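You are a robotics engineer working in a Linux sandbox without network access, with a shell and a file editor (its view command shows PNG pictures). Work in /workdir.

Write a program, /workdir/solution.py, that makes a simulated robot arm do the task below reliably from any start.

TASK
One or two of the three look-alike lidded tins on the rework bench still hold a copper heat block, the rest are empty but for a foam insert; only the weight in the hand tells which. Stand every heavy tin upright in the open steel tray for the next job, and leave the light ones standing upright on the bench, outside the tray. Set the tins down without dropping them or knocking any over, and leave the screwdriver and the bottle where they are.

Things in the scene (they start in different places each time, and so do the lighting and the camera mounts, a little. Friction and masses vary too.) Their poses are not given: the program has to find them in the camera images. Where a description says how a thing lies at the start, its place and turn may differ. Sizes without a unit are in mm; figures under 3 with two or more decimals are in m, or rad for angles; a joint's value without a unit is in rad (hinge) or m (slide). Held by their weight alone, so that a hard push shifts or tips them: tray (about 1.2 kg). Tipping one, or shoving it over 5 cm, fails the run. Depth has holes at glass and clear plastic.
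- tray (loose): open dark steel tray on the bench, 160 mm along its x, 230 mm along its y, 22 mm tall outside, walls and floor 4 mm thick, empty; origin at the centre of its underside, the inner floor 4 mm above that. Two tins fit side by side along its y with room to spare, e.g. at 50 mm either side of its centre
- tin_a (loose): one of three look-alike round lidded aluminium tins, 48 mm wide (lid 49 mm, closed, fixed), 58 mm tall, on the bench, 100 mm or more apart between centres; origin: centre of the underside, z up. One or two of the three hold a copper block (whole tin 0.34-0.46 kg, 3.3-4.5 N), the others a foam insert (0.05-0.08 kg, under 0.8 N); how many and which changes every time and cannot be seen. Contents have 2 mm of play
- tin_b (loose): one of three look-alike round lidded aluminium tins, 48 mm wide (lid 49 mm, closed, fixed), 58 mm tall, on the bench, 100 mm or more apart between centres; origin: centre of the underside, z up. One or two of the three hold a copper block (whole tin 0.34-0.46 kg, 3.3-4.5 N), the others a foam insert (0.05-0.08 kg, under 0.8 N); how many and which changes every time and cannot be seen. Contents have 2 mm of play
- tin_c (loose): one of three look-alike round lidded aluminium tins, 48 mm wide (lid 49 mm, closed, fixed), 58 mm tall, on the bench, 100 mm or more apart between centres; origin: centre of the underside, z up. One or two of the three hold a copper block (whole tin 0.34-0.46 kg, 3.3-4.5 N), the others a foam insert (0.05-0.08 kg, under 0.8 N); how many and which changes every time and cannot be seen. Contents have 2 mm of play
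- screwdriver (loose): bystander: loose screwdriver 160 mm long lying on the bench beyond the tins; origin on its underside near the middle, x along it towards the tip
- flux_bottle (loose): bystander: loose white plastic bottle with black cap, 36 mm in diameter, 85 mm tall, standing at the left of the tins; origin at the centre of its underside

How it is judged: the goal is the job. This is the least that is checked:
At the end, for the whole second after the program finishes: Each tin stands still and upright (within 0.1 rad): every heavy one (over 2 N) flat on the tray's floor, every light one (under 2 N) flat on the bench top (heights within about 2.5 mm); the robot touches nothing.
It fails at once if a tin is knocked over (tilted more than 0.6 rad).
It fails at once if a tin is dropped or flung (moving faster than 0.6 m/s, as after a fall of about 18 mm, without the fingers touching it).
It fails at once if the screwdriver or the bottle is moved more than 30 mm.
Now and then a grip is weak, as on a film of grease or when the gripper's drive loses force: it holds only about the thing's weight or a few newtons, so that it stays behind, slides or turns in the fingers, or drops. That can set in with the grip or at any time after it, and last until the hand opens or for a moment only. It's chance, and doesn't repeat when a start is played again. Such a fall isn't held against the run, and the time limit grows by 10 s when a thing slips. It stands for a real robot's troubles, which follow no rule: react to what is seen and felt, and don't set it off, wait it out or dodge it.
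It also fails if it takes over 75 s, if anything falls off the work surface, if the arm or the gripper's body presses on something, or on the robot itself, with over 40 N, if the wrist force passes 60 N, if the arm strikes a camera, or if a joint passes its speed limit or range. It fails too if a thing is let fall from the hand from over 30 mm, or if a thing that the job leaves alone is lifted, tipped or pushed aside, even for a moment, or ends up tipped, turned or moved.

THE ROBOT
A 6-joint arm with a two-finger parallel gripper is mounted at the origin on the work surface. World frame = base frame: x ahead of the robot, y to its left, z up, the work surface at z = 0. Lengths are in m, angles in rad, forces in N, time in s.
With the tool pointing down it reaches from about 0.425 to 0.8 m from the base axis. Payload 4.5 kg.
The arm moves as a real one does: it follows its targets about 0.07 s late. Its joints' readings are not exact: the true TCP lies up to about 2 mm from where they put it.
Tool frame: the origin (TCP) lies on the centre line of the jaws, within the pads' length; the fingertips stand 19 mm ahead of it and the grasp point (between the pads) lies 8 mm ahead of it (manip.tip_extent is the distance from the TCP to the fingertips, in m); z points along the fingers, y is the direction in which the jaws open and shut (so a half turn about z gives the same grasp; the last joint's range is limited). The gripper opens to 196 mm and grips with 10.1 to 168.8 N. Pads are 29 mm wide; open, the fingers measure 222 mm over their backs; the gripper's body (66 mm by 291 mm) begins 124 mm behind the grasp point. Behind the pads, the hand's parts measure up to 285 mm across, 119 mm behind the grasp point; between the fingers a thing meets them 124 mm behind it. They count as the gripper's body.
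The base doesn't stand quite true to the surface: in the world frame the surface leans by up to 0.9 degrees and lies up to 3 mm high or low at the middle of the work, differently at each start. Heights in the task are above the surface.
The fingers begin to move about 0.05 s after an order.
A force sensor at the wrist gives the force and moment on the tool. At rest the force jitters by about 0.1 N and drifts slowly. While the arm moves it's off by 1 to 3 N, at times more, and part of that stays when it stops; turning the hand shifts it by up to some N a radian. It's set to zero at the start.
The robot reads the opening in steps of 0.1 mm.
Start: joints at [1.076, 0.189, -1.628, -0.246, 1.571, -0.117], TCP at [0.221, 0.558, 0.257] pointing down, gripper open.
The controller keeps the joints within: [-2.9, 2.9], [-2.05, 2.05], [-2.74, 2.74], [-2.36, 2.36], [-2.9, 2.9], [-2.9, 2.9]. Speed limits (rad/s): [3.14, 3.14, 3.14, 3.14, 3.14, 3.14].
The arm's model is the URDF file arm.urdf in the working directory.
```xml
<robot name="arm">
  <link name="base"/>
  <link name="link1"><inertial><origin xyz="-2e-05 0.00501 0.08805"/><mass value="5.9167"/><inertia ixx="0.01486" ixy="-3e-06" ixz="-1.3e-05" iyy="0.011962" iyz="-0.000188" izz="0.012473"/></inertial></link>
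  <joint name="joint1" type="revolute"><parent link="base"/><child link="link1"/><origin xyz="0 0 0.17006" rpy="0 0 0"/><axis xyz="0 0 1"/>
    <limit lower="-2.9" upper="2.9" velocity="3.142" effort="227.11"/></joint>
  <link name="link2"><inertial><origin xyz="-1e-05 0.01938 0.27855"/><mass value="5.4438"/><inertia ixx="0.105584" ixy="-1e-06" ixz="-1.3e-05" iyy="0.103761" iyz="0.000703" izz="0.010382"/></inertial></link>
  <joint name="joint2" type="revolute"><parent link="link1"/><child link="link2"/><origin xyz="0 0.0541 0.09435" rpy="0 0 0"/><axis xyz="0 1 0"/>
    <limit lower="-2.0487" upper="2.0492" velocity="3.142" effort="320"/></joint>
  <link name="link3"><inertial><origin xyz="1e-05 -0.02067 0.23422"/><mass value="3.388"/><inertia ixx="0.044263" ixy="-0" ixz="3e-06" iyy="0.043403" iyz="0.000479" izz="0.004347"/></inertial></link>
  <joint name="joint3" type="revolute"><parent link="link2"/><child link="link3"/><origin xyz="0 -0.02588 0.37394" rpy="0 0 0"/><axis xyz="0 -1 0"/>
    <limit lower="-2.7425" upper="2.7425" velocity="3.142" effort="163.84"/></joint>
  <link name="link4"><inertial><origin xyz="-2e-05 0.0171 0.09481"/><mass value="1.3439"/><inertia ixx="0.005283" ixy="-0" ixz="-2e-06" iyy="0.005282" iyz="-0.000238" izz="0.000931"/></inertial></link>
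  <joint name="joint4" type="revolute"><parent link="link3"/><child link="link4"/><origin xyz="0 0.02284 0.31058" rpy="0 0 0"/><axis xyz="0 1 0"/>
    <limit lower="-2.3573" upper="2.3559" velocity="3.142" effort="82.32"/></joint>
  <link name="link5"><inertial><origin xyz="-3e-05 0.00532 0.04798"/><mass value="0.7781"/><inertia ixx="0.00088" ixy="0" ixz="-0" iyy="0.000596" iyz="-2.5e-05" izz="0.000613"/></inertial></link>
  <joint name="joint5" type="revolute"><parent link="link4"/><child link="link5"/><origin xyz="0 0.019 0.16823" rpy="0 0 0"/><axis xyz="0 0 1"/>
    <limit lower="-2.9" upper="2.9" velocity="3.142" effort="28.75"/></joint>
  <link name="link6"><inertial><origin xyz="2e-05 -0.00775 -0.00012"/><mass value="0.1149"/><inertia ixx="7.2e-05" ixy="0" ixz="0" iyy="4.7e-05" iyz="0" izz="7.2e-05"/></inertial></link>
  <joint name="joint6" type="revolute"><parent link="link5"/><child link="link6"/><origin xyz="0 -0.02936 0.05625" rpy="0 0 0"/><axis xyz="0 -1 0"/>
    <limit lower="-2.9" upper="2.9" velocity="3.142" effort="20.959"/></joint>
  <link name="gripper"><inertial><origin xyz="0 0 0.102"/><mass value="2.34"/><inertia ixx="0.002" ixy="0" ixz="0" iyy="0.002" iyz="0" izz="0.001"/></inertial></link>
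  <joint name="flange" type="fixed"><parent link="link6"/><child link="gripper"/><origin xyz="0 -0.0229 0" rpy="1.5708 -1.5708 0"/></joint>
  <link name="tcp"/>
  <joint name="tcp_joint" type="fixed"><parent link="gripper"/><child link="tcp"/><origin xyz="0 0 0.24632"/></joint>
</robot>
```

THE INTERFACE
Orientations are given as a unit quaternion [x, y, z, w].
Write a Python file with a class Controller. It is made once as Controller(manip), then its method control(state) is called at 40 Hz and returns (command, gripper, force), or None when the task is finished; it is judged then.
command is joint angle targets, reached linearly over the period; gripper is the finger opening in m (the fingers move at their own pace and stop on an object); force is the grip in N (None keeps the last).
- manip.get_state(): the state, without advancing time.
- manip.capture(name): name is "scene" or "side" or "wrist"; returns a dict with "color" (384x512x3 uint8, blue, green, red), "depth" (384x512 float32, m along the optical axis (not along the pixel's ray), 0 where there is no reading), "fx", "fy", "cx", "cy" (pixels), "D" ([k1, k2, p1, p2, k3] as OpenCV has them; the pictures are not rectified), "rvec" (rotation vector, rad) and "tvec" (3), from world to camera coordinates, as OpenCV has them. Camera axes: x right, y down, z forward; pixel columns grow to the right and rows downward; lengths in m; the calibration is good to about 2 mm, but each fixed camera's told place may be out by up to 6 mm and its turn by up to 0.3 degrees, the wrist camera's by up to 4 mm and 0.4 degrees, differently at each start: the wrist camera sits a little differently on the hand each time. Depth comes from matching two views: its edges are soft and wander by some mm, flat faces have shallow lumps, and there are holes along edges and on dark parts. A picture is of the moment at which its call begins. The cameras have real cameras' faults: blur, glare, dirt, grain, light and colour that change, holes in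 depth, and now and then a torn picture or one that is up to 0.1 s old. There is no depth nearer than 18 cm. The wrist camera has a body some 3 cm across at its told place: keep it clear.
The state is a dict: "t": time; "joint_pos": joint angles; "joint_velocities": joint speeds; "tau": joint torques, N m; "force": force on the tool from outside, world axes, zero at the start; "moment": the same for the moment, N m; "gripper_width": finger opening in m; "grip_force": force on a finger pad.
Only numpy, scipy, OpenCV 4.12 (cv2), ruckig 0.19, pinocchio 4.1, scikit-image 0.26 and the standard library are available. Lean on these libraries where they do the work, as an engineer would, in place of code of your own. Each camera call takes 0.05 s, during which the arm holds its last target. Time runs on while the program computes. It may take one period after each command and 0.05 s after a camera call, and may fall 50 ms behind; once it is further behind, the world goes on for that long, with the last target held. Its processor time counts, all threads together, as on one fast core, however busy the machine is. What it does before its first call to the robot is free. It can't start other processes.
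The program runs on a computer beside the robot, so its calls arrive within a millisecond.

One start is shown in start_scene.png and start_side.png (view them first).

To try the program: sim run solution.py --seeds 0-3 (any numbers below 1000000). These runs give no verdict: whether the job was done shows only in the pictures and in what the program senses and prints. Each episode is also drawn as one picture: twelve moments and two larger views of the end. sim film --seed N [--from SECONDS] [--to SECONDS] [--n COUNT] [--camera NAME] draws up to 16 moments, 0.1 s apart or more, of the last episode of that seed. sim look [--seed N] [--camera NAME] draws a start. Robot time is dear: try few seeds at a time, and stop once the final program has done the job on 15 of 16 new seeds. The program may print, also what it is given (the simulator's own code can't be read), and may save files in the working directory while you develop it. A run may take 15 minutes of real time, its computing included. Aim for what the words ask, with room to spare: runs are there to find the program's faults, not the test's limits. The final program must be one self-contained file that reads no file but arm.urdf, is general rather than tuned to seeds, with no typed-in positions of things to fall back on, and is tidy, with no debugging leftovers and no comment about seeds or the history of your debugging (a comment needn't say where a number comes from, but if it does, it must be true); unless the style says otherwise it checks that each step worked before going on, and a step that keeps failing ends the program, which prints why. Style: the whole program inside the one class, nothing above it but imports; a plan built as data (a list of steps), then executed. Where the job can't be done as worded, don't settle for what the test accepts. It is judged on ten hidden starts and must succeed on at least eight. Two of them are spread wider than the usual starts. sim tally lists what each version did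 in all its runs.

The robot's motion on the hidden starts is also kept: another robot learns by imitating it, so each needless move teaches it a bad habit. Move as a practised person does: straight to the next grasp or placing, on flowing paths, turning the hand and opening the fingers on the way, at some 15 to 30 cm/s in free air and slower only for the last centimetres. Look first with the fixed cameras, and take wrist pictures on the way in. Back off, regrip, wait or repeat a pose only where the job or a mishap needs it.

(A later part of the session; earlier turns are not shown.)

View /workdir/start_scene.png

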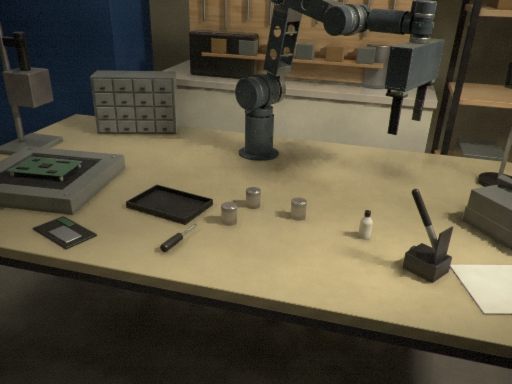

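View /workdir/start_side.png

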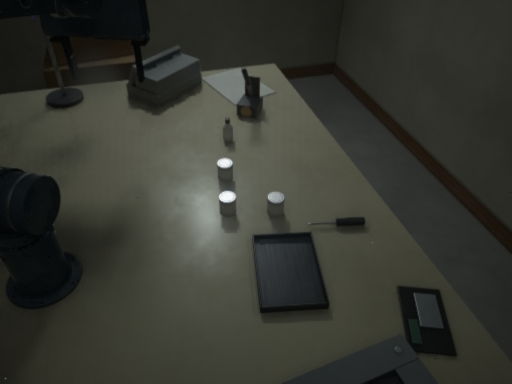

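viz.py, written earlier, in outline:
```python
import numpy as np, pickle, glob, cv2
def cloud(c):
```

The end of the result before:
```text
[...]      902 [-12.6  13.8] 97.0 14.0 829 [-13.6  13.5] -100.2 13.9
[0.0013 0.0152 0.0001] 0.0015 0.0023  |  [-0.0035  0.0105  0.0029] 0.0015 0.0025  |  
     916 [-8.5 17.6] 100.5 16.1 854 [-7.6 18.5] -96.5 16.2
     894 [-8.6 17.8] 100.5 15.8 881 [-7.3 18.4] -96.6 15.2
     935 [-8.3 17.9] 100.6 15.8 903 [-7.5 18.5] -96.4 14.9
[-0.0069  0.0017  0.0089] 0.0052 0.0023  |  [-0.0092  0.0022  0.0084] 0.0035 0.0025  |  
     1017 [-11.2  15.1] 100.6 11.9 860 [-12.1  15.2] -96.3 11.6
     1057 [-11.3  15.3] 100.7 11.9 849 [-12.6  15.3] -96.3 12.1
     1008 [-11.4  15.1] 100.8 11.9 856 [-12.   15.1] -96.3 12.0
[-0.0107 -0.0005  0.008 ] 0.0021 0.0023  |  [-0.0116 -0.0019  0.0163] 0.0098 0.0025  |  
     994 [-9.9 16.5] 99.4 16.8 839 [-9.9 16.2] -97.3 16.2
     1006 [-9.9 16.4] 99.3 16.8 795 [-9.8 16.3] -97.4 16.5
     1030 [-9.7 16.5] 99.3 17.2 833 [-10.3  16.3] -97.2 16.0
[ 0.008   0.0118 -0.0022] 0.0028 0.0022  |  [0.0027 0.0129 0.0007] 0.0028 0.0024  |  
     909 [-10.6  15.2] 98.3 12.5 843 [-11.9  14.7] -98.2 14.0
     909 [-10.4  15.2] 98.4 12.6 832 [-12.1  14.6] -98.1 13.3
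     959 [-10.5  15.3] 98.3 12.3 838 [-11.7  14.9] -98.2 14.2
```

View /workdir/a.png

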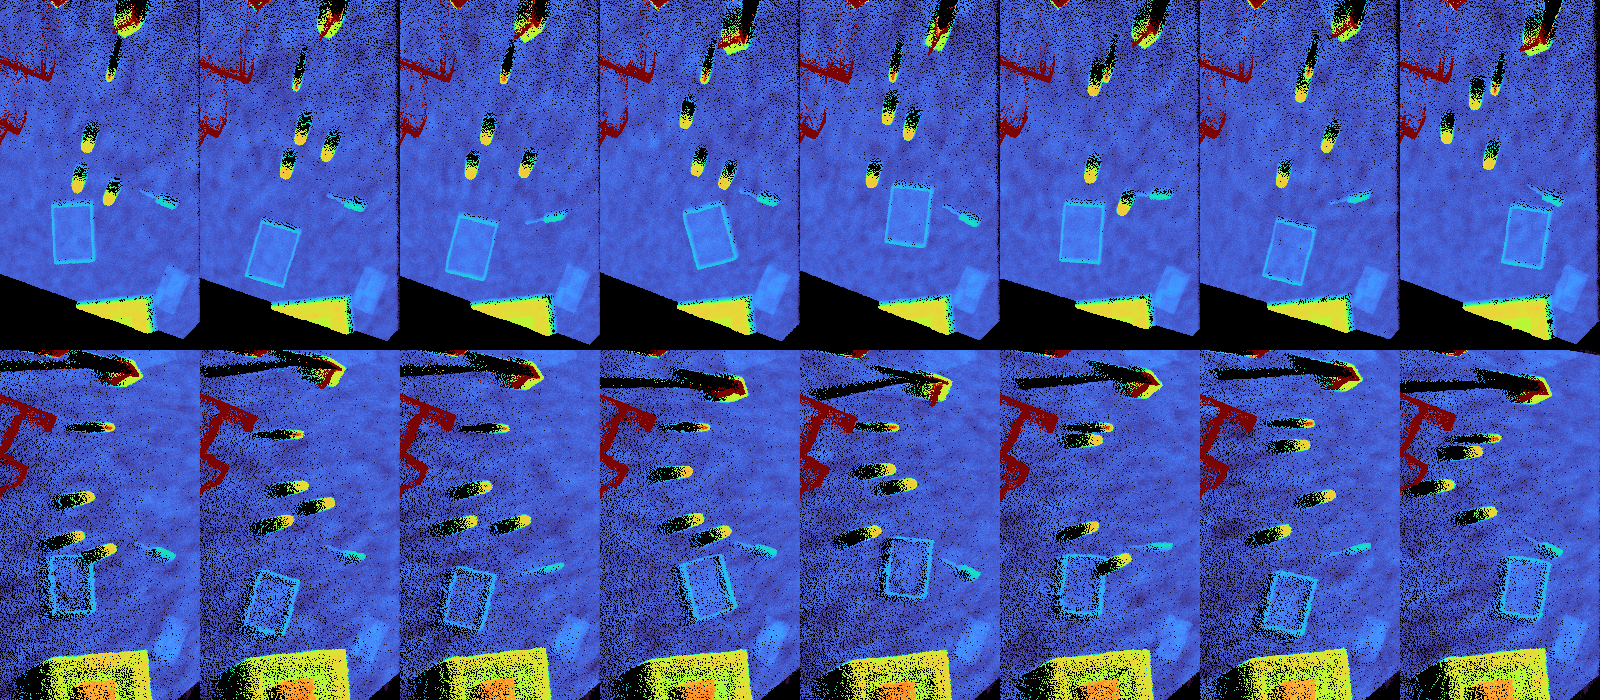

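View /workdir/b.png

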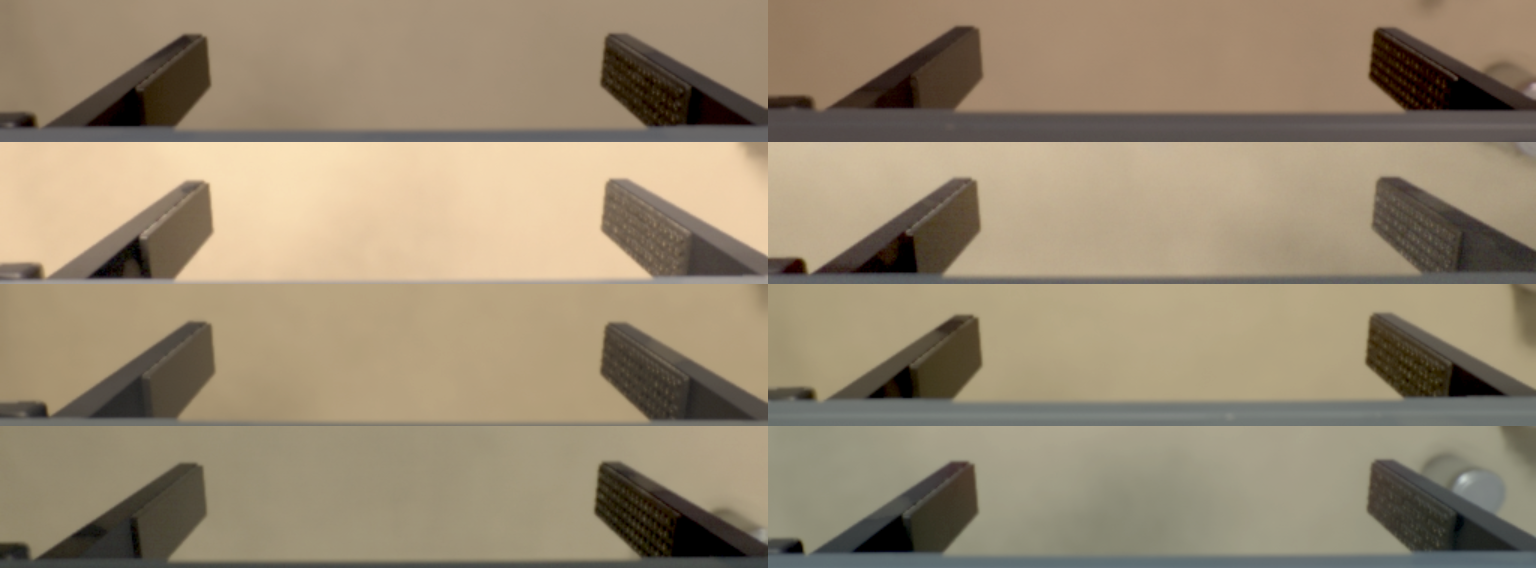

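```bash
cd /workdir; cat > solution.py <<'E'
from collections import Counter
from types import SimpleNamespace

import cv2
import numpy as np
import pinocchio as pin
import ruckig
from scipy import ndimage


class Controller:
    """Weighs look-alike tins in the hand and stands the heavy ones in the tray.

    The plan is a list of (action, tin) steps. An action is a generator that yields once per
    control period and raises Mishap if its check fails, upon which the plan is repaired.
    A pose is [x, y, z, yaw] of the TCP with the tool pointing down. Units are m, rad, N and s.
    """

    DT = 0.025
    MAX_TRIES = 4

    # The things
    TIN_RADIUS, TIN_HEIGHT = 0.0245, 0.058
    TRAY_HALF, TRAY_HEIGHT, TRAY_SHEET = np.array([0.080, 0.115]), 0.022, 0.004
    SLOT_OFFSET = 0.046
    HEAVY = 2.0

    # The hand; footprints are half sizes along the tool's x and y
    OPENING, GRIP = 0.080, 25.0
    GRASP_DEPTH = 0.028
    FOOTPRINT_OPEN, FOOTPRINT_LADEN, FOOTPRINT_BODY = (0.015, 0.053), (0.025, 0.038), (0.033, 0.146)
    BODY_HEIGHT = 0.13
    REACH = (0.40, 0.82)

    # The motion
    TRAVEL_SPEED, VERTICAL_SPEED, TOUCH_SPEED = 0.28, 0.16, 0.02
    ACCELERATION, JERK = 0.9, 7.0
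    CLEARANCE = 0.018
    WEIGH_LIFT = 0.012

    # The top-down grid on which the fixed cameras' depth is gathered
    CELL, GRID_ORIGIN, GRID_SHAPE = 0.004, np.array([0.1, -0.7]), (210, 360)

    class Mishap(Exception):
        """A step did not work; `remedy` lists the actions to take before trying the tin again."""

        def __init__(self, why, *remedy):
            super().__init__(why)
            self.remedy = remedy

    def __init__(self, manip):
        self.manip = manip
        self.model = pin.buildModelFromUrdf("arm.urdf")
        self.data = self.model.createData()
        self.tcp = self.model.getFrameId("tcp")
        self.rays = {}
        self.state = manip.get_state()
        self.joints = np.array(self.state["joint_pos"])
        frame = self.tool_frame(self.joints)
        self.pose = np.r_[frame.translation, np.arctan2(frame.rotation[1, 0], frame.rotation[0, 0])]
        self.opening = self.state["gripper_width"]
        self.wrist_offset = np.zeros(3)
        self.bench = self.tray = self.clutter = None
        self.tins = []
        self.run = self.execute()

    def control(self, state):
        self.state = state
        try:
            next(self.run)
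        except StopIteration:
            return None
        return self.joints, self.opening, self.GRIP

    # ---------------------------------------------------------------- plan

    def make_plan(self):
        """Steps for the unfinished tins, working from the farthest one towards the tray."""
        actions = (self.reach, self.grip, self.weigh, self.carry, self.set_down, self.release)
        waiting = [tin for tin in self.tins if not tin.done]
        waiting.sort(key=lambda tin: -np.linalg.norm(tin.xy - self.tray.xy))
        return [(action, tin) for tin in waiting for action in actions] + [(self.withdraw, None)]

    def execute(self):
        self.calibrate_wrist()
        self.survey()
        plan = self.make_plan()
        while plan:
            action, tin = plan.pop(0)
            self.step = action.__name__
            try:
                yield from action(tin)
            except self.Mishap as mishap:
                print(f"{action.__name__} failed: {mishap}")
                return

    # ---------------------------------------------------------------- actions

    def reach(self, tin):
        """Swing over the tin and down around it, aiming by a wrist picture on the way in."""
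        self.opening = self.OPENING
        lid_z = self.floor_z(tin.xy) + self.TIN_HEIGHT
        drop = self.manip.tip_extent - self.GRASP_DEPTH
        goal = np.r_[tin.xy, lid_z + drop, self.grasp_yaw(tin)]
        bow, top = self.route(goal, tin, self.FOOTPRINT_OPEN, self.TIN_HEIGHT + self.TRAY_SHEET)
        path = self.arch(goal, top + 2 * self.CLEARANCE + self.manip.tip_extent, bow, self.CLEARANCE)
        look = np.flatnonzero(path[:, 2] > lid_z + self.manip.tip_extent)[-1]
        yield from self.follow(path[:look])
        lid = self.find_lid(tin.xy)
        if lid is None:
            raise self.Mishap("no tin under the hand")
        blend = np.sin(np.linspace(0, np.pi / 2, len(path) - look)) ** 2
        print('corr', ((np.r_[lid.xy, lid.z + drop] - goal[:3])*1e3).round(1))
        yield from self.follow(path[look:] + np.outer(blend, np.r_[lid.xy, lid.z + drop, goal[3]] - goal))
        tin.xy = lid.xy

    def grip(self, tin):
        self.opening = 0.0
        yield from self.feel(0.8)
        self.find_lid(tin.xy)

    def weigh(self, tin):
        tin.grasp_height = self.pose[2] - self.floor_z(tin.xy)
        yield from self.follow(self.vertical(self.WEIGH_LIFT, 0.06))
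        yield from self.feel(0.8)
        self.find_lid(tin.xy)
        tin.heavy = False

    def carry(self, tin):
        yield

    def set_down(self, tin):
        base = self.state['force'][2]
        yield from self.follow(self.vertical(-0.02, self.TOUCH_SPEED), lambda: self.state['force'][2] > base + 6)
        yield from self.feel(0.4)

    def release(self, tin):
        self.opening = self.OPENING
        yield from self.feel(0.7)
        self.find_lid(tin.xy)

    def withdraw(self, _):
        yield from self.follow(self.vertical(0.06, self.VERTICAL_SPEED))

    def feel(self, duration):
        forces = []
        for _ in range(round(duration / self.DT)):
            yield
            forces.append(self.state["force"][2])
        return np.median(forces)

    # ---------------------------------------------------------------- motion

    def tool_frame(self, joints):
        pin.framesForwardKinematics(self.model, self.data, np.asarray(joints))
        return self.data.oMf[self.tcp].copy()

    def command(self, pose):
        """Make the pose the arm's target, by Newton steps from the last target."""
        c, s = np.cos(pose[3]), np.sin(pose[3])
        target = pin.SE3(np.array([[c, s, 0], [s, -c, 0], [0, 0, -1.0]]), np.array(pose[:3]))
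        joints = self.joints
        for _ in range(10):
            error = pin.log6(self.tool_frame(joints).actInv(target)).vector
            if np.linalg.norm(error) < 1e-6:
                break
            jacobian = pin.computeFrameJacobian(self.model, self.data, joints, self.tcp)
            joints = joints + np.linalg.solve(jacobian, error)
        if (np.linalg.norm(error) > 1e-4 or np.any(np.abs(joints) > self.model.upperPositionLimit - 0.01)
                or np.any(np.abs(joints - self.joints) > 0.8 * self.model.velocityLimit * self.DT)):
            raise self.Mishap("the path is out of the arm's reach")
        self.joints, self.pose = joints, np.array(pose)

    def follow(self, path, until=lambda: False):
        """Send one pose per period; returns whether `until` cut the path short."""
        for pose in path:
            self.command(pose)
            yield
            if until():
                return True
        return False

    def stroke(self, distance, speed, start_speed=0.0, end_speed=0.0):
        """Jerk-limited progress along one axis, sampled once per period."""
        move = ruckig.InputParameter(1)
        move.current_position, move.current_velocity = [0.0], [start_speed]
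        move.target_position, move.target_velocity = [distance], [end_speed]
        move.max_velocity, move.max_acceleration, move.max_jerk = [speed], [self.ACCELERATION], [self.JERK]
        trajectory = ruckig.Trajectory(1)
        ruckig.Ruckig(1).calculate(move, trajectory)
        count = max(1, int(np.ceil(trajectory.duration / self.DT)))
        return np.array([trajectory.at_time(t)[0][0] for t in np.linspace(0, trajectory.duration, count + 1)[1:]])

    def vertical(self, distance, speed, **end_speeds):
        return self.pose + np.outer(self.stroke(distance, speed, **end_speeds), [0, 0, 1, 0])

    def track(self, goal, bow, shares):
        """Poses at the given shares of the way to the goal, bowed sideways by `bow`."""
        span = goal - self.pose
        side = np.array([-span[1], span[0], 0, 0]) / max(np.linalg.norm(span[:2]), 1e-6)
        return self.pose + np.outer(shares, span) + np.outer(4 * bow * shares * (1 - shares), side)

    def arch(self, goal, cruise_z, bow, rounding, end_speed=0.0):
        """Rise, traverse and descent as one path; they overlap within `rounding` of the cruise height."""
        shares = np.linspace(0, 1, 60)
        steps = np.diff(self.track(goal, bow, shares), axis=0) * [1, 1, 0, 0.15]
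        along = np.r_[0, np.cumsum(np.linalg.norm(steps, axis=1) + 1e-9)]
        across = np.interp(self.stroke(along[-1], self.TRAVEL_SPEED), along, shares)
        surplus = self.pose[2] - cruise_z
        rise = self.stroke(max(-surplus, 0.0), self.VERTICAL_SPEED)
        fall = self.stroke(cruise_z - goal[2], self.VERTICAL_SPEED, end_speed=end_speed)
        across_at = int(np.sum(rise < rise[-1] - rounding))
        fall_at = max(across_at + len(across) - int(np.sum(fall < rounding)), len(rise))
        count = max(fall_at + len(fall), across_at + len(across))
        rise, across, fall = (np.pad(part, (at, count - at - len(part)), constant_values=(0, part[-1]))
                              for part, at in ((rise, 0), (across, across_at), (fall, fall_at)))
        path = self.track(goal, bow, across)
        path[:, 2] = self.pose[2] + rise - max(surplus, 0.0) * across - fall
        return path

    # ---------------------------------------------------------------- free space

    @staticmethod
    def box_distance(xy, centre, yaw, half):
        """Distance of points from a turned rectangle, negative inside it."""
        c, s = np.cos(yaw), np.sin(yaw)
        beyond = np.abs((xy - centre) @ np.array([[c, -s], [s, c]])) - half
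        return np.linalg.norm(np.maximum(beyond, 0), axis=-1) + np.minimum(beyond.max(axis=-1), 0)

    def tray_distance(self, xy):
        return self.box_distance(xy, self.tray.xy, self.tray.yaw, self.TRAY_HALF)

    def bench_z(self, xy):
        return xy @ self.bench[:2] + self.bench[2]

    def floor_z(self, xy):
        return self.bench_z(xy) + self.TRAY_SHEET * (self.tray_distance(xy) < 0)

    def obstacles(self, tin):
        """Rows of [x, y, height] for all that stands on the bench, other than the given tin."""
        angles = np.linspace(0, 2 * np.pi, 16, endpoint=False)
        rim = np.c_[self.TIN_RADIUS * np.cos(angles), self.TIN_RADIUS * np.sin(angles), np.zeros(16)]
        top = self.TIN_HEIGHT + self.TRAY_SHEET
        return np.vstack([self.clutter] + [rim + np.r_[other.xy, top] for other in self.tins if other is not tin])

    def grasp_yaw(self, tin):
        """The least turn of the hand that keeps it clear of the tin's neighbours, camera outwards."""
        things = self.obstacles(tin)
        tall = things[things[:, 2] > self.BODY_HEIGHT]
        outwards = np.arctan2(tin.xy[1], tin.xy[0])

        def cost(yaw):
            room = min(self.box_distance(things[:, :2], tin.xy, yaw, self.FOOTPRINT_OPEN).min(),
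                       self.box_distance(tall[:, :2], tin.xy, yaw, self.FOOTPRINT_BODY).min(initial=1.0))
            return 150 * max(0.028 - room, 0) + (yaw - outwards) ** 2 + 0.3 * abs(yaw - self.pose[3])

        return min(outwards + np.linspace(-1.5, 1.5, 31), key=cost)

    def route(self, goal, tin, footprint, least_height):
        """Sideways bow of a short, low way to the goal, and the z of the highest thing under it."""
        things = self.obstacles(tin)
        span = np.linalg.norm(goal[:2] - self.pose[:2])
        things = things[np.linalg.norm(things[:, :2] - (goal + self.pose)[:2] / 2, axis=1) < span / 2 + 0.12]
        options = []
        for bow in span * np.linspace(-0.35, 0.35, 15):
            poses = self.track(goal, bow, np.linspace(0, 1, 30))
            room = np.array([self.box_distance(things[:, :2], p[:2], p[3], footprint) for p in poses])
            in_the_way = room.min(axis=0) < np.clip(np.minimum(room[0], room[-1]) - 0.002, 0.008, 0.022)
            height = things[in_the_way, 2].max(initial=least_height)
            radii = np.linalg.norm(poses[:, :2], axis=1)
            overreach = np.abs(radii - np.clip(radii, *self.REACH)).max()
            length = np.linalg.norm(np.diff(poses[:, :2], axis=0), axis=1).sum()
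            options.append((length + 3 * height + 20 * overreach, bow, height + self.bench_z(poses[:, :2]).max()))
        return min(options)[1:]

    # ---------------------------------------------------------------- sight

    def cloud(self, camera):
        """World points of a new picture, and the level area that each one's pixel covers."""
        shot = self.manip.capture(camera)
        if camera not in self.rays:
            matrix = np.array([[shot["fx"], 0, shot["cx"]], [0, shot["fy"], shot["cy"]], [0, 0, 1]])
            pixels = np.indices(shot["depth"].shape, dtype=float)[::-1].reshape(2, -1).T.copy()
            rays = cv2.undistortPoints(pixels[:, None], matrix, np.asarray(shot["D"]))[:, 0]
            self.rays[camera] = np.c_[rays, np.ones(len(rays))]
        depth = shot["depth"].ravel()
        rotation = cv2.Rodrigues(np.asarray(shot["rvec"]))[0]
        rays, depth = self.rays[camera][depth > 0] @ rotation, depth[depth > 0]
        areas = depth ** 2 / (shot["fx"] * shot["fy"] * np.maximum(-rays[:, 2], 0.1))
        return rays * depth[:, None] - np.asarray(shot["tvec"]) @ rotation, areas

    @staticmethod
    def fit_plane(points, level, tolerances):
        """[a, b, c] of z = ax + by + c, fitted ever closer starting from a level, and its inliers."""
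        design, plane = np.c_[points[:, :2], np.ones(len(points))], np.array([0, 0, level])
        for tolerance in tolerances:
            inliers = np.abs(points[:, 2] - design @ plane) < tolerance
            plane = np.linalg.lstsq(design[inliers], points[inliers, 2], rcond=None)[0]
        return plane, inliers

    def scan(self):
        """Both fixed cameras' depth as grid cells, heights above the bench and areas; and the bench plane."""
        cameras = ("side", "scene", "side", "scene")
        parts, planes = [], []
        for camera in cameras:
            points, areas = self.cloud(camera)
            index = np.round((points[:, :2] - self.GRID_ORIGIN) / self.CELL).astype(int)
            keep = np.all((index >= 0) & (index < self.GRID_SHAPE), axis=1) & (np.abs(points[:, 2] - 0.08) < 0.12)
            points = points[keep]
            planes.append(self.fit_plane(points[::7], 0.0, (0.03, 0.012, 0.006))[0])
            heights = points[:, 2] - points[:, :2] @ planes[-1][:2] - planes[-1][2]
            parts.append((np.ravel_multi_index(index[keep].T, self.GRID_SHAPE), heights, areas[keep] / len(cameras)))
        cells, heights, areas = (np.concatenate(column) for column in zip(*parts))
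        return SimpleNamespace(cells=cells, heights=heights, areas=areas, bench=np.mean(planes, axis=0))

    def grid_sum(self, scan, values):
        return np.bincount(scan.cells, values, np.prod(self.GRID_SHAPE)).reshape(self.GRID_SHAPE).astype(np.float32)

    def grid_xy(self, index):
        return self.GRID_ORIGIN + self.CELL * np.asarray(index)

    def kernel_xy(self, radius):
        """Offsets of the cells of a square kernel from its middle."""
        half = int(np.ceil(radius / self.CELL))
        return self.CELL * np.moveaxis(np.mgrid[-half:half + 1, -half:half + 1], 0, -1)

    def cover(self, scan, low, high):
        """Share of each cell that is covered by surface between two heights."""
        return self.grid_sum(scan, scan.areas * (scan.heights > low) * (scan.heights < high)) / self.CELL ** 2

    def find_tins(self, scan):
        """Up to three places with a lid-sized disc at lid height and nothing around or above it."""
        radii = np.linalg.norm(self.kernel_xy(0.052), axis=-1)
        disc, ring = radii < self.TIN_RADIUS + 0.003, (radii > 0.038) & (radii < 0.052)
        lid_cells = np.pi * (self.TIN_RADIUS / self.CELL) ** 2
        score = (cv2.filter2D(self.cover(scan, 0.049, 0.069), -1, (1.0 * disc - ring) / lid_cells)
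                 - 2 * cv2.filter2D(self.cover(scan, 0.071, 0.095), -1, disc / lid_cells))
        score = cv2.GaussianBlur(score, (0, 0), 1.0)
        places = []
        self.dbg = []
        while len(places) < 5:
            row, column = map(int, np.unravel_index(score.argmax(), score.shape))
            self.dbg.append(score.max().round(2))
            places.append(self.grid_xy((row, column)))
            cv2.circle(score, (column, row), round(2 * self.TIN_RADIUS / self.CELL), 0, -1)
        return places[:3]

    def find_tray(self, scan):
        """Match the tray's rim, a thin rectangular ridge, against the bench's relief."""
        relief = (cv2.GaussianBlur(self.grid_sum(scan, np.clip(scan.heights, -0.005, self.TRAY_HEIGHT)), (0, 0), 1.0)
                  / (cv2.GaussianBlur(self.grid_sum(scan, None), (0, 0), 1.0) + 0.05))
        ridges = np.minimum(cv2.morphologyEx(relief, cv2.MORPH_TOPHAT, np.ones((7, 7))), 0.008)
        offsets = self.kernel_xy(np.linalg.norm(self.TRAY_HALF) + 0.02)

        def match(yaw):
            away = np.abs(self.box_distance(offsets, 0, yaw, self.TRAY_HALF - self.TRAY_SHEET / 2))
            rim, beside = np.exp(-(away / 0.005) ** 2), (away > 0.011) & (away < 0.022)
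            _, score, _, (column, row) = cv2.minMaxLoc(cv2.filter2D(ridges, -1, rim / rim.sum() - beside / beside.sum()))
            return score, yaw, row, column

        rough = max(map(match, np.radians(np.arange(-90, 90, 6))))[1]
        score, yaw, row, column = max(map(match, rough + np.radians(np.arange(-3, 4, 1.5))))
        return SimpleNamespace(xy=self.grid_xy((row, column)), yaw=yaw, score=score)

    def find_clutter(self, scan, places):
        """Rows of [x, y, height] for whatever stands taller than the tray and is not a tin."""
        tops = np.zeros(np.prod(self.GRID_SHAPE))
        np.maximum.at(tops, scan.cells, scan.heights)
        tops = ndimage.maximum_filter(tops.reshape(self.GRID_SHAPE), 7)
        solid = cv2.blur(self.cover(scan, 0.032, np.inf), (3, 3)) > 0.4
        things = np.c_[self.grid_xy(np.argwhere(solid)), tops[solid]]
        return things[np.linalg.norm(things[:, None, :2] - places, axis=-1).min(axis=1) > self.TIN_RADIUS + 0.018]

    def survey(self):
        scan = self.scan()
        self.bench, self.tray, places = scan.bench, self.find_tray(scan), self.find_tins(scan)
        self.clutter = self.find_clutter(scan, places)
        self.tins = [SimpleNamespace(xy=xy, heavy=None, done=False) for xy in places]

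    def wrist_cloud(self):
        """Points of a new wrist picture in the tool frame, and that frame."""
        frame = self.tool_frame(self.manip.get_state()["joint_pos"])
        return (self.cloud("wrist")[0] - frame.translation) @ frame.rotation - self.wrist_offset, frame

    def calibrate_wrist(self):
        """Find the wrist camera's sideways mounting error from where it sees the two pads."""
        points, _ = self.wrist_cloud()
        points = points[(np.abs(points[:, 2] + 0.004) < 0.016) & (np.abs(points[:, 0]) < 0.025)]
        pads = [points[np.abs(points[:, 1] - side * self.opening / 2) < 0.015] for side in (-1, 1)]
        if min(map(len, pads)) > 200:
            middles = [(np.percentile(pad[:, 0], [3, 97]).mean(), np.median(pad[:, 1])) for pad in pads]
            self.wrist_offset[:2] += np.mean(middles, axis=0)

    def find_lid(self, xy):
        """Centre and tilt of the lid that the wrist camera sees near a place, or None."""
        for _ in range(3):
            local, frame = self.wrist_cloud()
            local = local[(np.abs(local[:, 0]) < 0.08) & (np.abs(local[:, 1]) < 0.08)]
            fingers = ((np.abs(local[:, 1]) > self.state["gripper_width"] / 2 - 0.004)
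                       & (local[:, 2] < self.manip.tip_extent + 0.006))
            points = local[~fingers] @ frame.rotation.T + frame.translation
            points = points[(np.linalg.norm(points[:, :2] - xy, axis=1) < 0.042)
                            & (points[:, 2] > self.bench_z(xy) + 0.035)]
            if len(points) < 500:
                continue
            plane, on_lid = self.fit_plane(points, np.median(points[:, 2]), (0.008, 0.004, 0.003))
            outline = cv2.moments(cv2.convexHull((1000 * points[on_lid, :2]).astype(np.float32)))
            centre = np.array([outline["m10"], outline["m01"]]) / max(outline["m00"], 1.0) / 1000
            z = plane @ np.r_[centre, 1]
            print('  lid', self.step, ((np.r_[centre,z]-frame.translation)@frame.rotation*1e3).round(1), plane[:2].round(3), round(outline['m00']), on_lid.sum(), len(points))
            return SimpleNamespace(xy=centre, z=z, tilt=np.arctan(np.linalg.norm(plane[:2])),
                                   sag=frame.translation[2] - z)
        return None
E
cat > off.py <<'E'
import pickle,glob,time,numpy as np,cv2
from solution import Controller
from viz import ortho
cv2.setNumThreads(1)
class M:
    tip_extent=.019
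    def __init__(s,d): s.d=d;s.i={}
    def get_state(s): return s.d['state']
    def capture(s,n): s.i[n]=s.i.get(n,-1)+1; return s.d[n][s.i[n]%len(s.d[n])]
ims=[]
for f in sorted(glob.glob('data/g_*')):
    d=pickle.load(open(f,'rb'));c=Controller(M(d));t=time.time();c.calibrate_wrist();c.survey()
    print(round(time.time()-t,2),np.array(c.dbg),c.tray,len(c.clutter),c.wrist_offset.round(4),[np.linalg.norm(t.xy).round(3).item() for t in c.tins])
    t=time.time();y=c.grasp_yaw(c.tins[0]);r=c.route(np.r_[c.tins[0].xy,0,y],c.tins[0],c.FOOTPRINT_OPEN,.06);print('   ',y,r,time.time()-t)
    im=ortho(d['side'][0],.022);im=(255*(im/im.max())**.7).astype('u1');px=lambda p:(int((p[0]-.25)/.002),int((.5-p[1])/.002))
    for p in c.clutter: cv2.circle(im,px(p),1,(255,0,0))
    for t in c.tins: cv2.circle(im,px(t.xy),12,(0,0,255))
    cv2.polylines(im,[np.array([px(p) for p in cv2.boxPoints((tuple(c.tray.xy),(.16,.23),np.degrees(c.tray.yaw)))])],True,(0,255,0));ims.append(im)
cv2.imwrite('b.png',np.vstack([np.hstack(ims[:4]),np.hstack(ims[4:8])]))
E
OMP_NUM_THREADS=1 python3 off.py
```

View /workdir/b.png

```text
0.34 [0.94 0.91 0.91 0.32 0.29] namespace(xy=array([ 0.444, -0.132]), yaw=np.float64(0.05235987755982989), score=0.004806336015462875) 4925 [0.0026 0.0009 0.    ] [0.543, 0.463, 0.588]
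    0.5010233336286567 (np.float64(0.0), np.float64(0.05118613358173793)) 0.02217698097229004
0.27 [0.93 0.9  0.9  0.4  0.37] namespace(xy=array([ 0.44 , -0.212]), yaw=np.float64(-0.2879793265790644), score=0.004360594321042299) 5498 [-0.     0.002  0.   ] [0.605, 0.684, 0.508]
    0.5222511534512723 (np.float64(0.0), np.float64(0.07394162456915764)) 0.024627208709716797
0.26 [0.93 0.9  0.85 0.45 0.37] namespace(xy=array([ 0.436, -0.188]), yaw=np.float64(-0.2356194490192345), score=0.00399071304127574) 5455 [-0.0004  0.0019  0.    ] [0.551, 0.658, 0.446]
    0.566894350839183 (np.float64(0.0), np.float64(0.061620211184863646)) 0.022113561630249023
0.25 [0.95 0.89 0.87 0.41 0.38] namespace(xy=array([ 0.588, -0.144]), yaw=np.float64(0.2617993877991494), score=0.0046935188584029675) 5304 [ 0.0004 -0.0017  0.    ] [0.583, 0.553, 0.652]
    0.6651494400067595 (np.float64(0.0), np.float64(0.058093134073643714)) 0.02428913116455078
0.28 [0.96 0.92 0.88 0.36 0.35] namespace(xy=array([ 0.584, -0.064]), yaw=np.float64(-0.13089969389957473), score=0.004156734794378281) 4993 [0.005 0.002 0.   ] [0.599, 0.645, 0.45]
    0.37133747983362697 (np.float64(0.0), np.float64(0.06817739748692568)) 0.023792743682861328
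0.27 [0.95 0.94 0.83 0.46 0.39] namespace(xy=array([ 0.48 , -0.132]), yaw=np.float64(-0.07853981633974483), score=0.004166178405284882) 5060 [0.0018 0.0022 0.    ] [0.687, 0.524, 0.645]
    0.7947382761967035 (np.float64(0.0), np.float64(0.06782738156516362)) 0.02505660057067871
0.28 [0.9  0.9  0.9  0.33 0.26] namespace(xy=array([ 0.508, -0.208]), yaw=np.float64(-0.2356194490192345), score=0.004438694566488266) 5606 [0.0032 0.0011 0.    ] [0.698, 0.49, 0.7]
    0.41450430441674524 (np.float64(0.0), np.float64(0.06898994783669704)) 0.03458452224731445
0.27 [0.92 0.85 0.82 0.48 0.34] namespace(xy=array([ 0.656, -0.148]), yaw=np.float64(-0.15707963267948966), score=0.004494530148804188) 5535 [0.0018 0.     0.    ] [0.596, 0.423, 0.529]
    0.8093546041183315 (np.float64(0.0), np.float64(0.06697733573101794)) 0.029527664184570312
```

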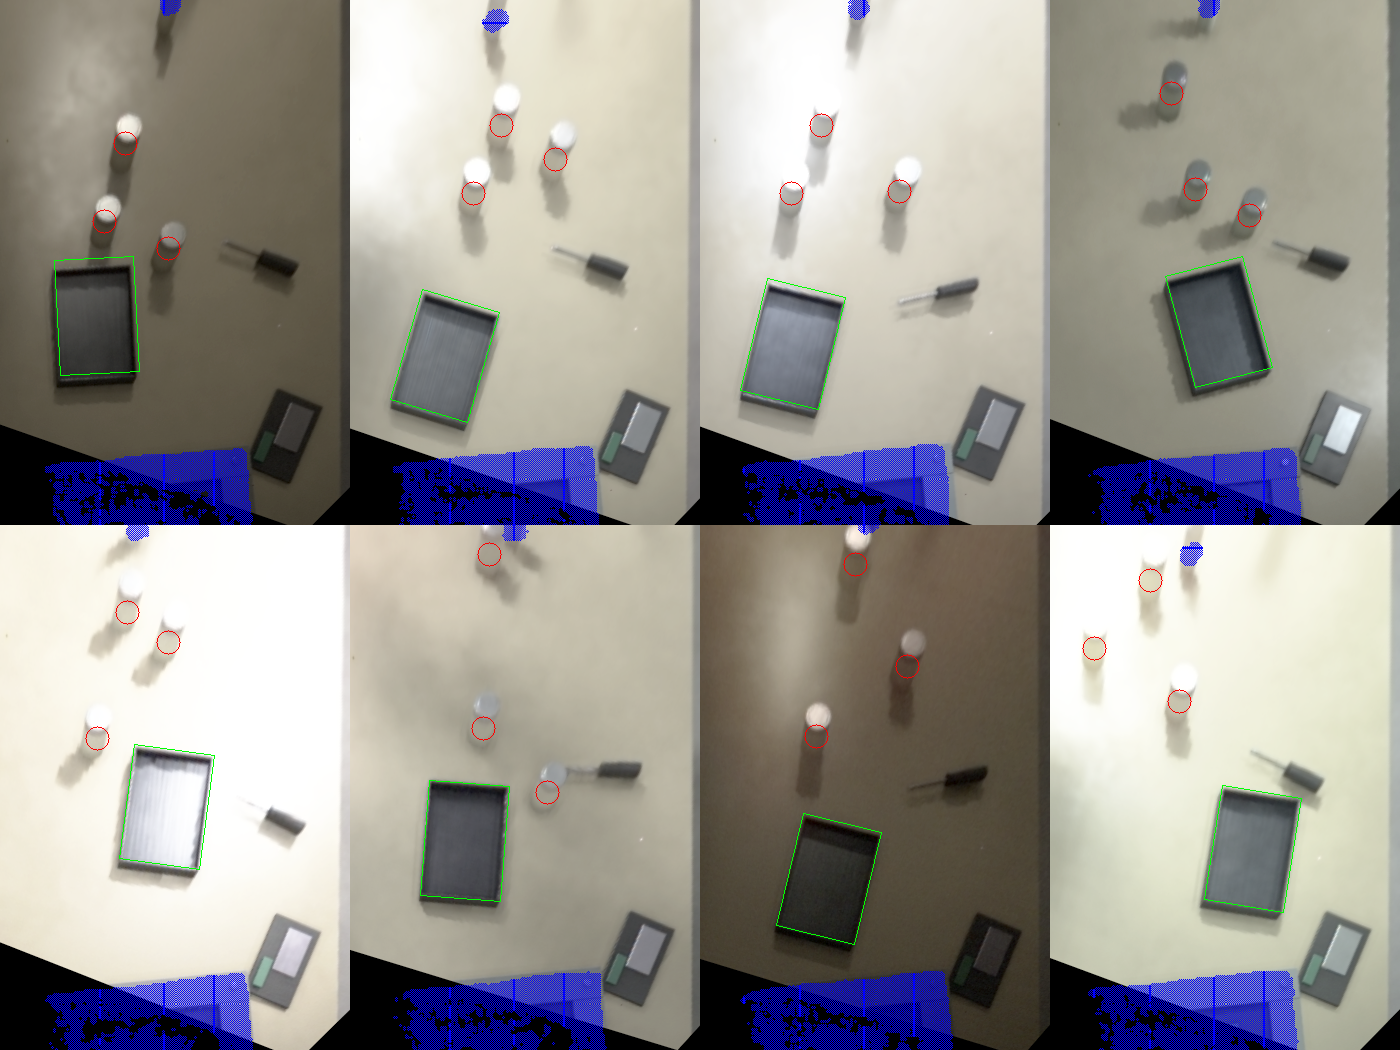

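```bash
cd /workdir; cat > hook.txt <<'E'


import pickle as _p, time as _t
_Base = Controller
class _M:
    def __init__(s, m): s.m=m; s.tip_extent=m.tip_extent; s.shots=[]
    def get_state(s): return s.m.get_state()
    def capture(s, n):
        st=s.m.get_state(); c=s.m.capture(n); s.shots.append((n,st,c)); return c
class Controller(_Base):
    def __init__(s, m):
        s.log=[]; s.step=''; super().__init__(_M(m))
    def control(s, st):
        out=super().control(st)
        g=s.run.gi_yieldfrom
        s.log.append((st, s.pose.copy(), s.opening, g.__name__ if g else ''))
        if out is None:
            n='data/r_%d.pkl'%(_t.time()*1000); print('log',n)
            _p.dump((s.log,s.manip.shots),open(n,'wb'))
        return out
E
cat solution.py hook.txt > dev.py; sim run dev.py --seeds 5-7
cat > plot.py <<'E'
import sys,pickle,numpy as np,cv2,pinocchio as pin
m=pin.buildModelFromUrdf('arm.urdf');D=m.createData()
def fk(q): pin.framesForwardKinematics(m,D,q);return D.oMf[m.getFrameId('tcp')].translation.copy()
def panel(t,ys,lo,hi,name,step,L,H=150):
    im=np.full((H,1600,3),255,'u1');X=lambda t_:(40+t_/t[-1]*1550);Y=lambda y:H-(np.clip(y,lo,hi)-lo)/(hi-lo)*H
    for g in np.arange(lo,hi,step): cv2.line(im,(40,int(Y(g))),(1600,int(Y(g))),(220,)*3);cv2.putText(im,'%g'%round(g,3),(0,int(Y(g))),0,.35,0)
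    for i in range(1,len(L)):
        if L[i][3]!=L[i-1][3]: cv2.line(im,(int(X(t[i])),0),(int(X(t[i])),H),(180,)*3);cv2.putText(im,L[i][3][:5] if H>150 else '%.1f'%t[i],(int(X(t[i])),10),0,.35,0)
    for y,c in zip(ys,[(0,0,255),(0,150,0),(255,0,0)]): cv2.polylines(im,[np.c_[X(t),Y(y)].astype('i4')],False,c)
    cv2.putText(im,name,(45,25),0,.45,0);im[-1]=0;return im
if __name__=='__main__':
    o=[]
    for f in sys.argv[1:]:
        L,_=pickle.load(open(f,'rb'));g=lambda k:np.array([l[0][k] for l in L]);t=g('t');P=np.array([fk(q) for q in g('joint_pos')])
        v=np.r_[0,np.linalg.norm(np.diff(P,axis=0),axis=1)/np.diff(t)]
        o+=[panel(t,g('force').T,-8,12,'F',2,L,260),panel(t,[P[:,2]*1e3,g('gripper_width')*1e3,g('grip_force')],0,140,'z w grip',20,L),panel(t,[v],0,.4,'v',.1,L,70)]
    cv2.imwrite('a.png',np.vstack(o))
E
python3 plot.py data/r_*
```

View /workdir/a.png

```text
seed 5: ran (21.09 s, 0.14 s of it while the program computed)
  peaks (forces smoothed over 0.04 s; joint_speed as a share of its limit): {'wrist_N': 14.02, 'joint_speed': 0.25}
  printed:
      lid reach [-1.7 -5.3 40.1] [-0.013  0.016] 1787 2591 2800
    corr [-2.7  4.7 -4.2]
      lid grip [ 1.  -0.1 -8.6] [-0.016  0.015] 1589 3328 3531
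      lid weigh [ 1.  -0.1 -8.6] [-0.015  0.011] 1598 3338 3681
      lid release [  1.9  -0.5 -10.3] [-0.016  0.013] 1759 3738 3988
      lid reach [-1.  -5.3 40.4] [-0.01   0.017] 1766 2552 2746
    corr [-2.5  4.5 -4.1]
      lid grip [ 0.6 -0.1 -8.9] [-0.015  0.014] 1602 3326 3540
      lid weigh [ 0.8 -0.2 -8.8] [-0.017  0.013] 1591 3320 3682
      lid release [  1.9  -0.1 -10.6] [-0.014  0.013] 1752 3711 3967
      lid reach [-0.4 -6.2 41.8] [-0.006  0.018] 1810 2583 2773
    corr [-1.4  5.9 -4.3]
      lid grip [ 0.9 -0.1 -8.5] [-0.013  0.016] 1613 3363 3574
      lid weigh [ 0.9 -0.1 -8.5] [-0.013  0.013] 1614 3380 3733
      lid release [  2.4   0.2 -10.2] [-0.011  0.016] 1791 3799 4054
    log data/r_1799215169964.pkl
seed 6: ran (21.61 s, 0.16 s of it while the program computed)
  peaks (forces smoothed over 0.04 s; joint_speed as a share of its limit): {'wrist_N': 11.35, 'joint_speed': 0.21}
  printed:
      lid reach [-2.9 -8.5 34.9] [-0.019  0.004] 1922 2590 2876
    corr [-7.3  4.3  2.7]
      lid grip [-0.1  0.  -8.8] [-0.023  0.002] 1643 3418 3751
      lid weigh [-0.2  0.  -8.8] [-0.022  0.001] 1646 3421 3909
      lid release [  1.3  -0.3 -10.5] [-0.022 -0.   ] 1785 3728 4146
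      lid reach [-6.3 -5.8 34.3] [-0.02   0.011] 1785 2632 2928
    corr [-7.1  3.8  2.3]
      lid grip [-0.2 -0.1 -8.5] [-0.022  0.004] 1662 3459 3741
      lid weigh [-0.1 -0.1 -8.5] [-0.024  0.009] 1650 3439 3886
      lid release [  1.4   0.1 -10.1] [-0.021  0.009] 1833 3809 4172
      lid reach [-7.  -4.1 34.5] [-0.015  0.013] 1776 2600 2875
    corr [-6.7  3.7  1.9]
      lid grip [ 0.1 -0.1 -9.3] [-0.02  0.01] 1661 3456 3738
      lid weigh [ 0.2 -0.1 -9.3] [-0.019  0.009] 1669 3481 3929
      lid release [  1.1  -0.2 -10.5] [-0.019  0.01 ] 1801 3759 4098
    log data/r_1799215169552.pkl
seed 7: ran (20.67 s, 0.1 s of it while the program computed)
  peaks (forces smoothed over 0.04 s; joint_speed as a share of its limit): {'wrist_N': 10.49, 'joint_speed': 0.27}
  printed:
      lid reach [ 2.4  0.8 36.7] [-0.007  0.013] 1763 2592 2846
    corr [ 2.6  1.4 -0.3]
      lid grip [ 0.1  0.  -8.8] [-0.003  0.008] 1657 3397 3713
      lid weigh [ 0.  -0.1 -8.8] [-0.004  0.007] 1648 3401 3906
      lid release [  1.5   0.1 -10.5] [-0.004  0.008] 1792 3675 4032
      lid reach [ 5.1  0.1 37.9] [-0.001  0.011] 1778 2591 2816
    corr [ 4.2  3.7 -0.5]
      lid grip [ 0.2 -0.  -8.7] [-0.003  0.008] 1647 3371 3669
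      lid weigh [ 0.3 -0.1 -8.6] [-0.002  0.008] 1636 3367 3858
      lid release [  2.    0.1 -10. ] [-0.002  0.007] 1827 3765 4130
      lid reach [ 1.4  1.7 36.2] [-0.003  0.015] 1806 2658 2893
    corr [ 2.4 -0.8 -0.4]
      lid grip [ 0.6  0.  -8.8] [-0.004  0.013] 1656 3409 3730
      lid weigh [ 0.9 -0.  -6.6] [-0.004  0.012] 1645 3351 3791
      lid release [ 2.4 -0.  -8.1] [-0.004  0.012] 1817 3707 4056
    log data/r_1799215171973.pkl
seed 5 drawn, picture: /workdir/pics/film_11_5.png
seed 6 drawn, picture: /workdir/pics/film_11_6.png
seed 7 drawn, picture: /workdir/pics/film_11_7.png
3 run
```

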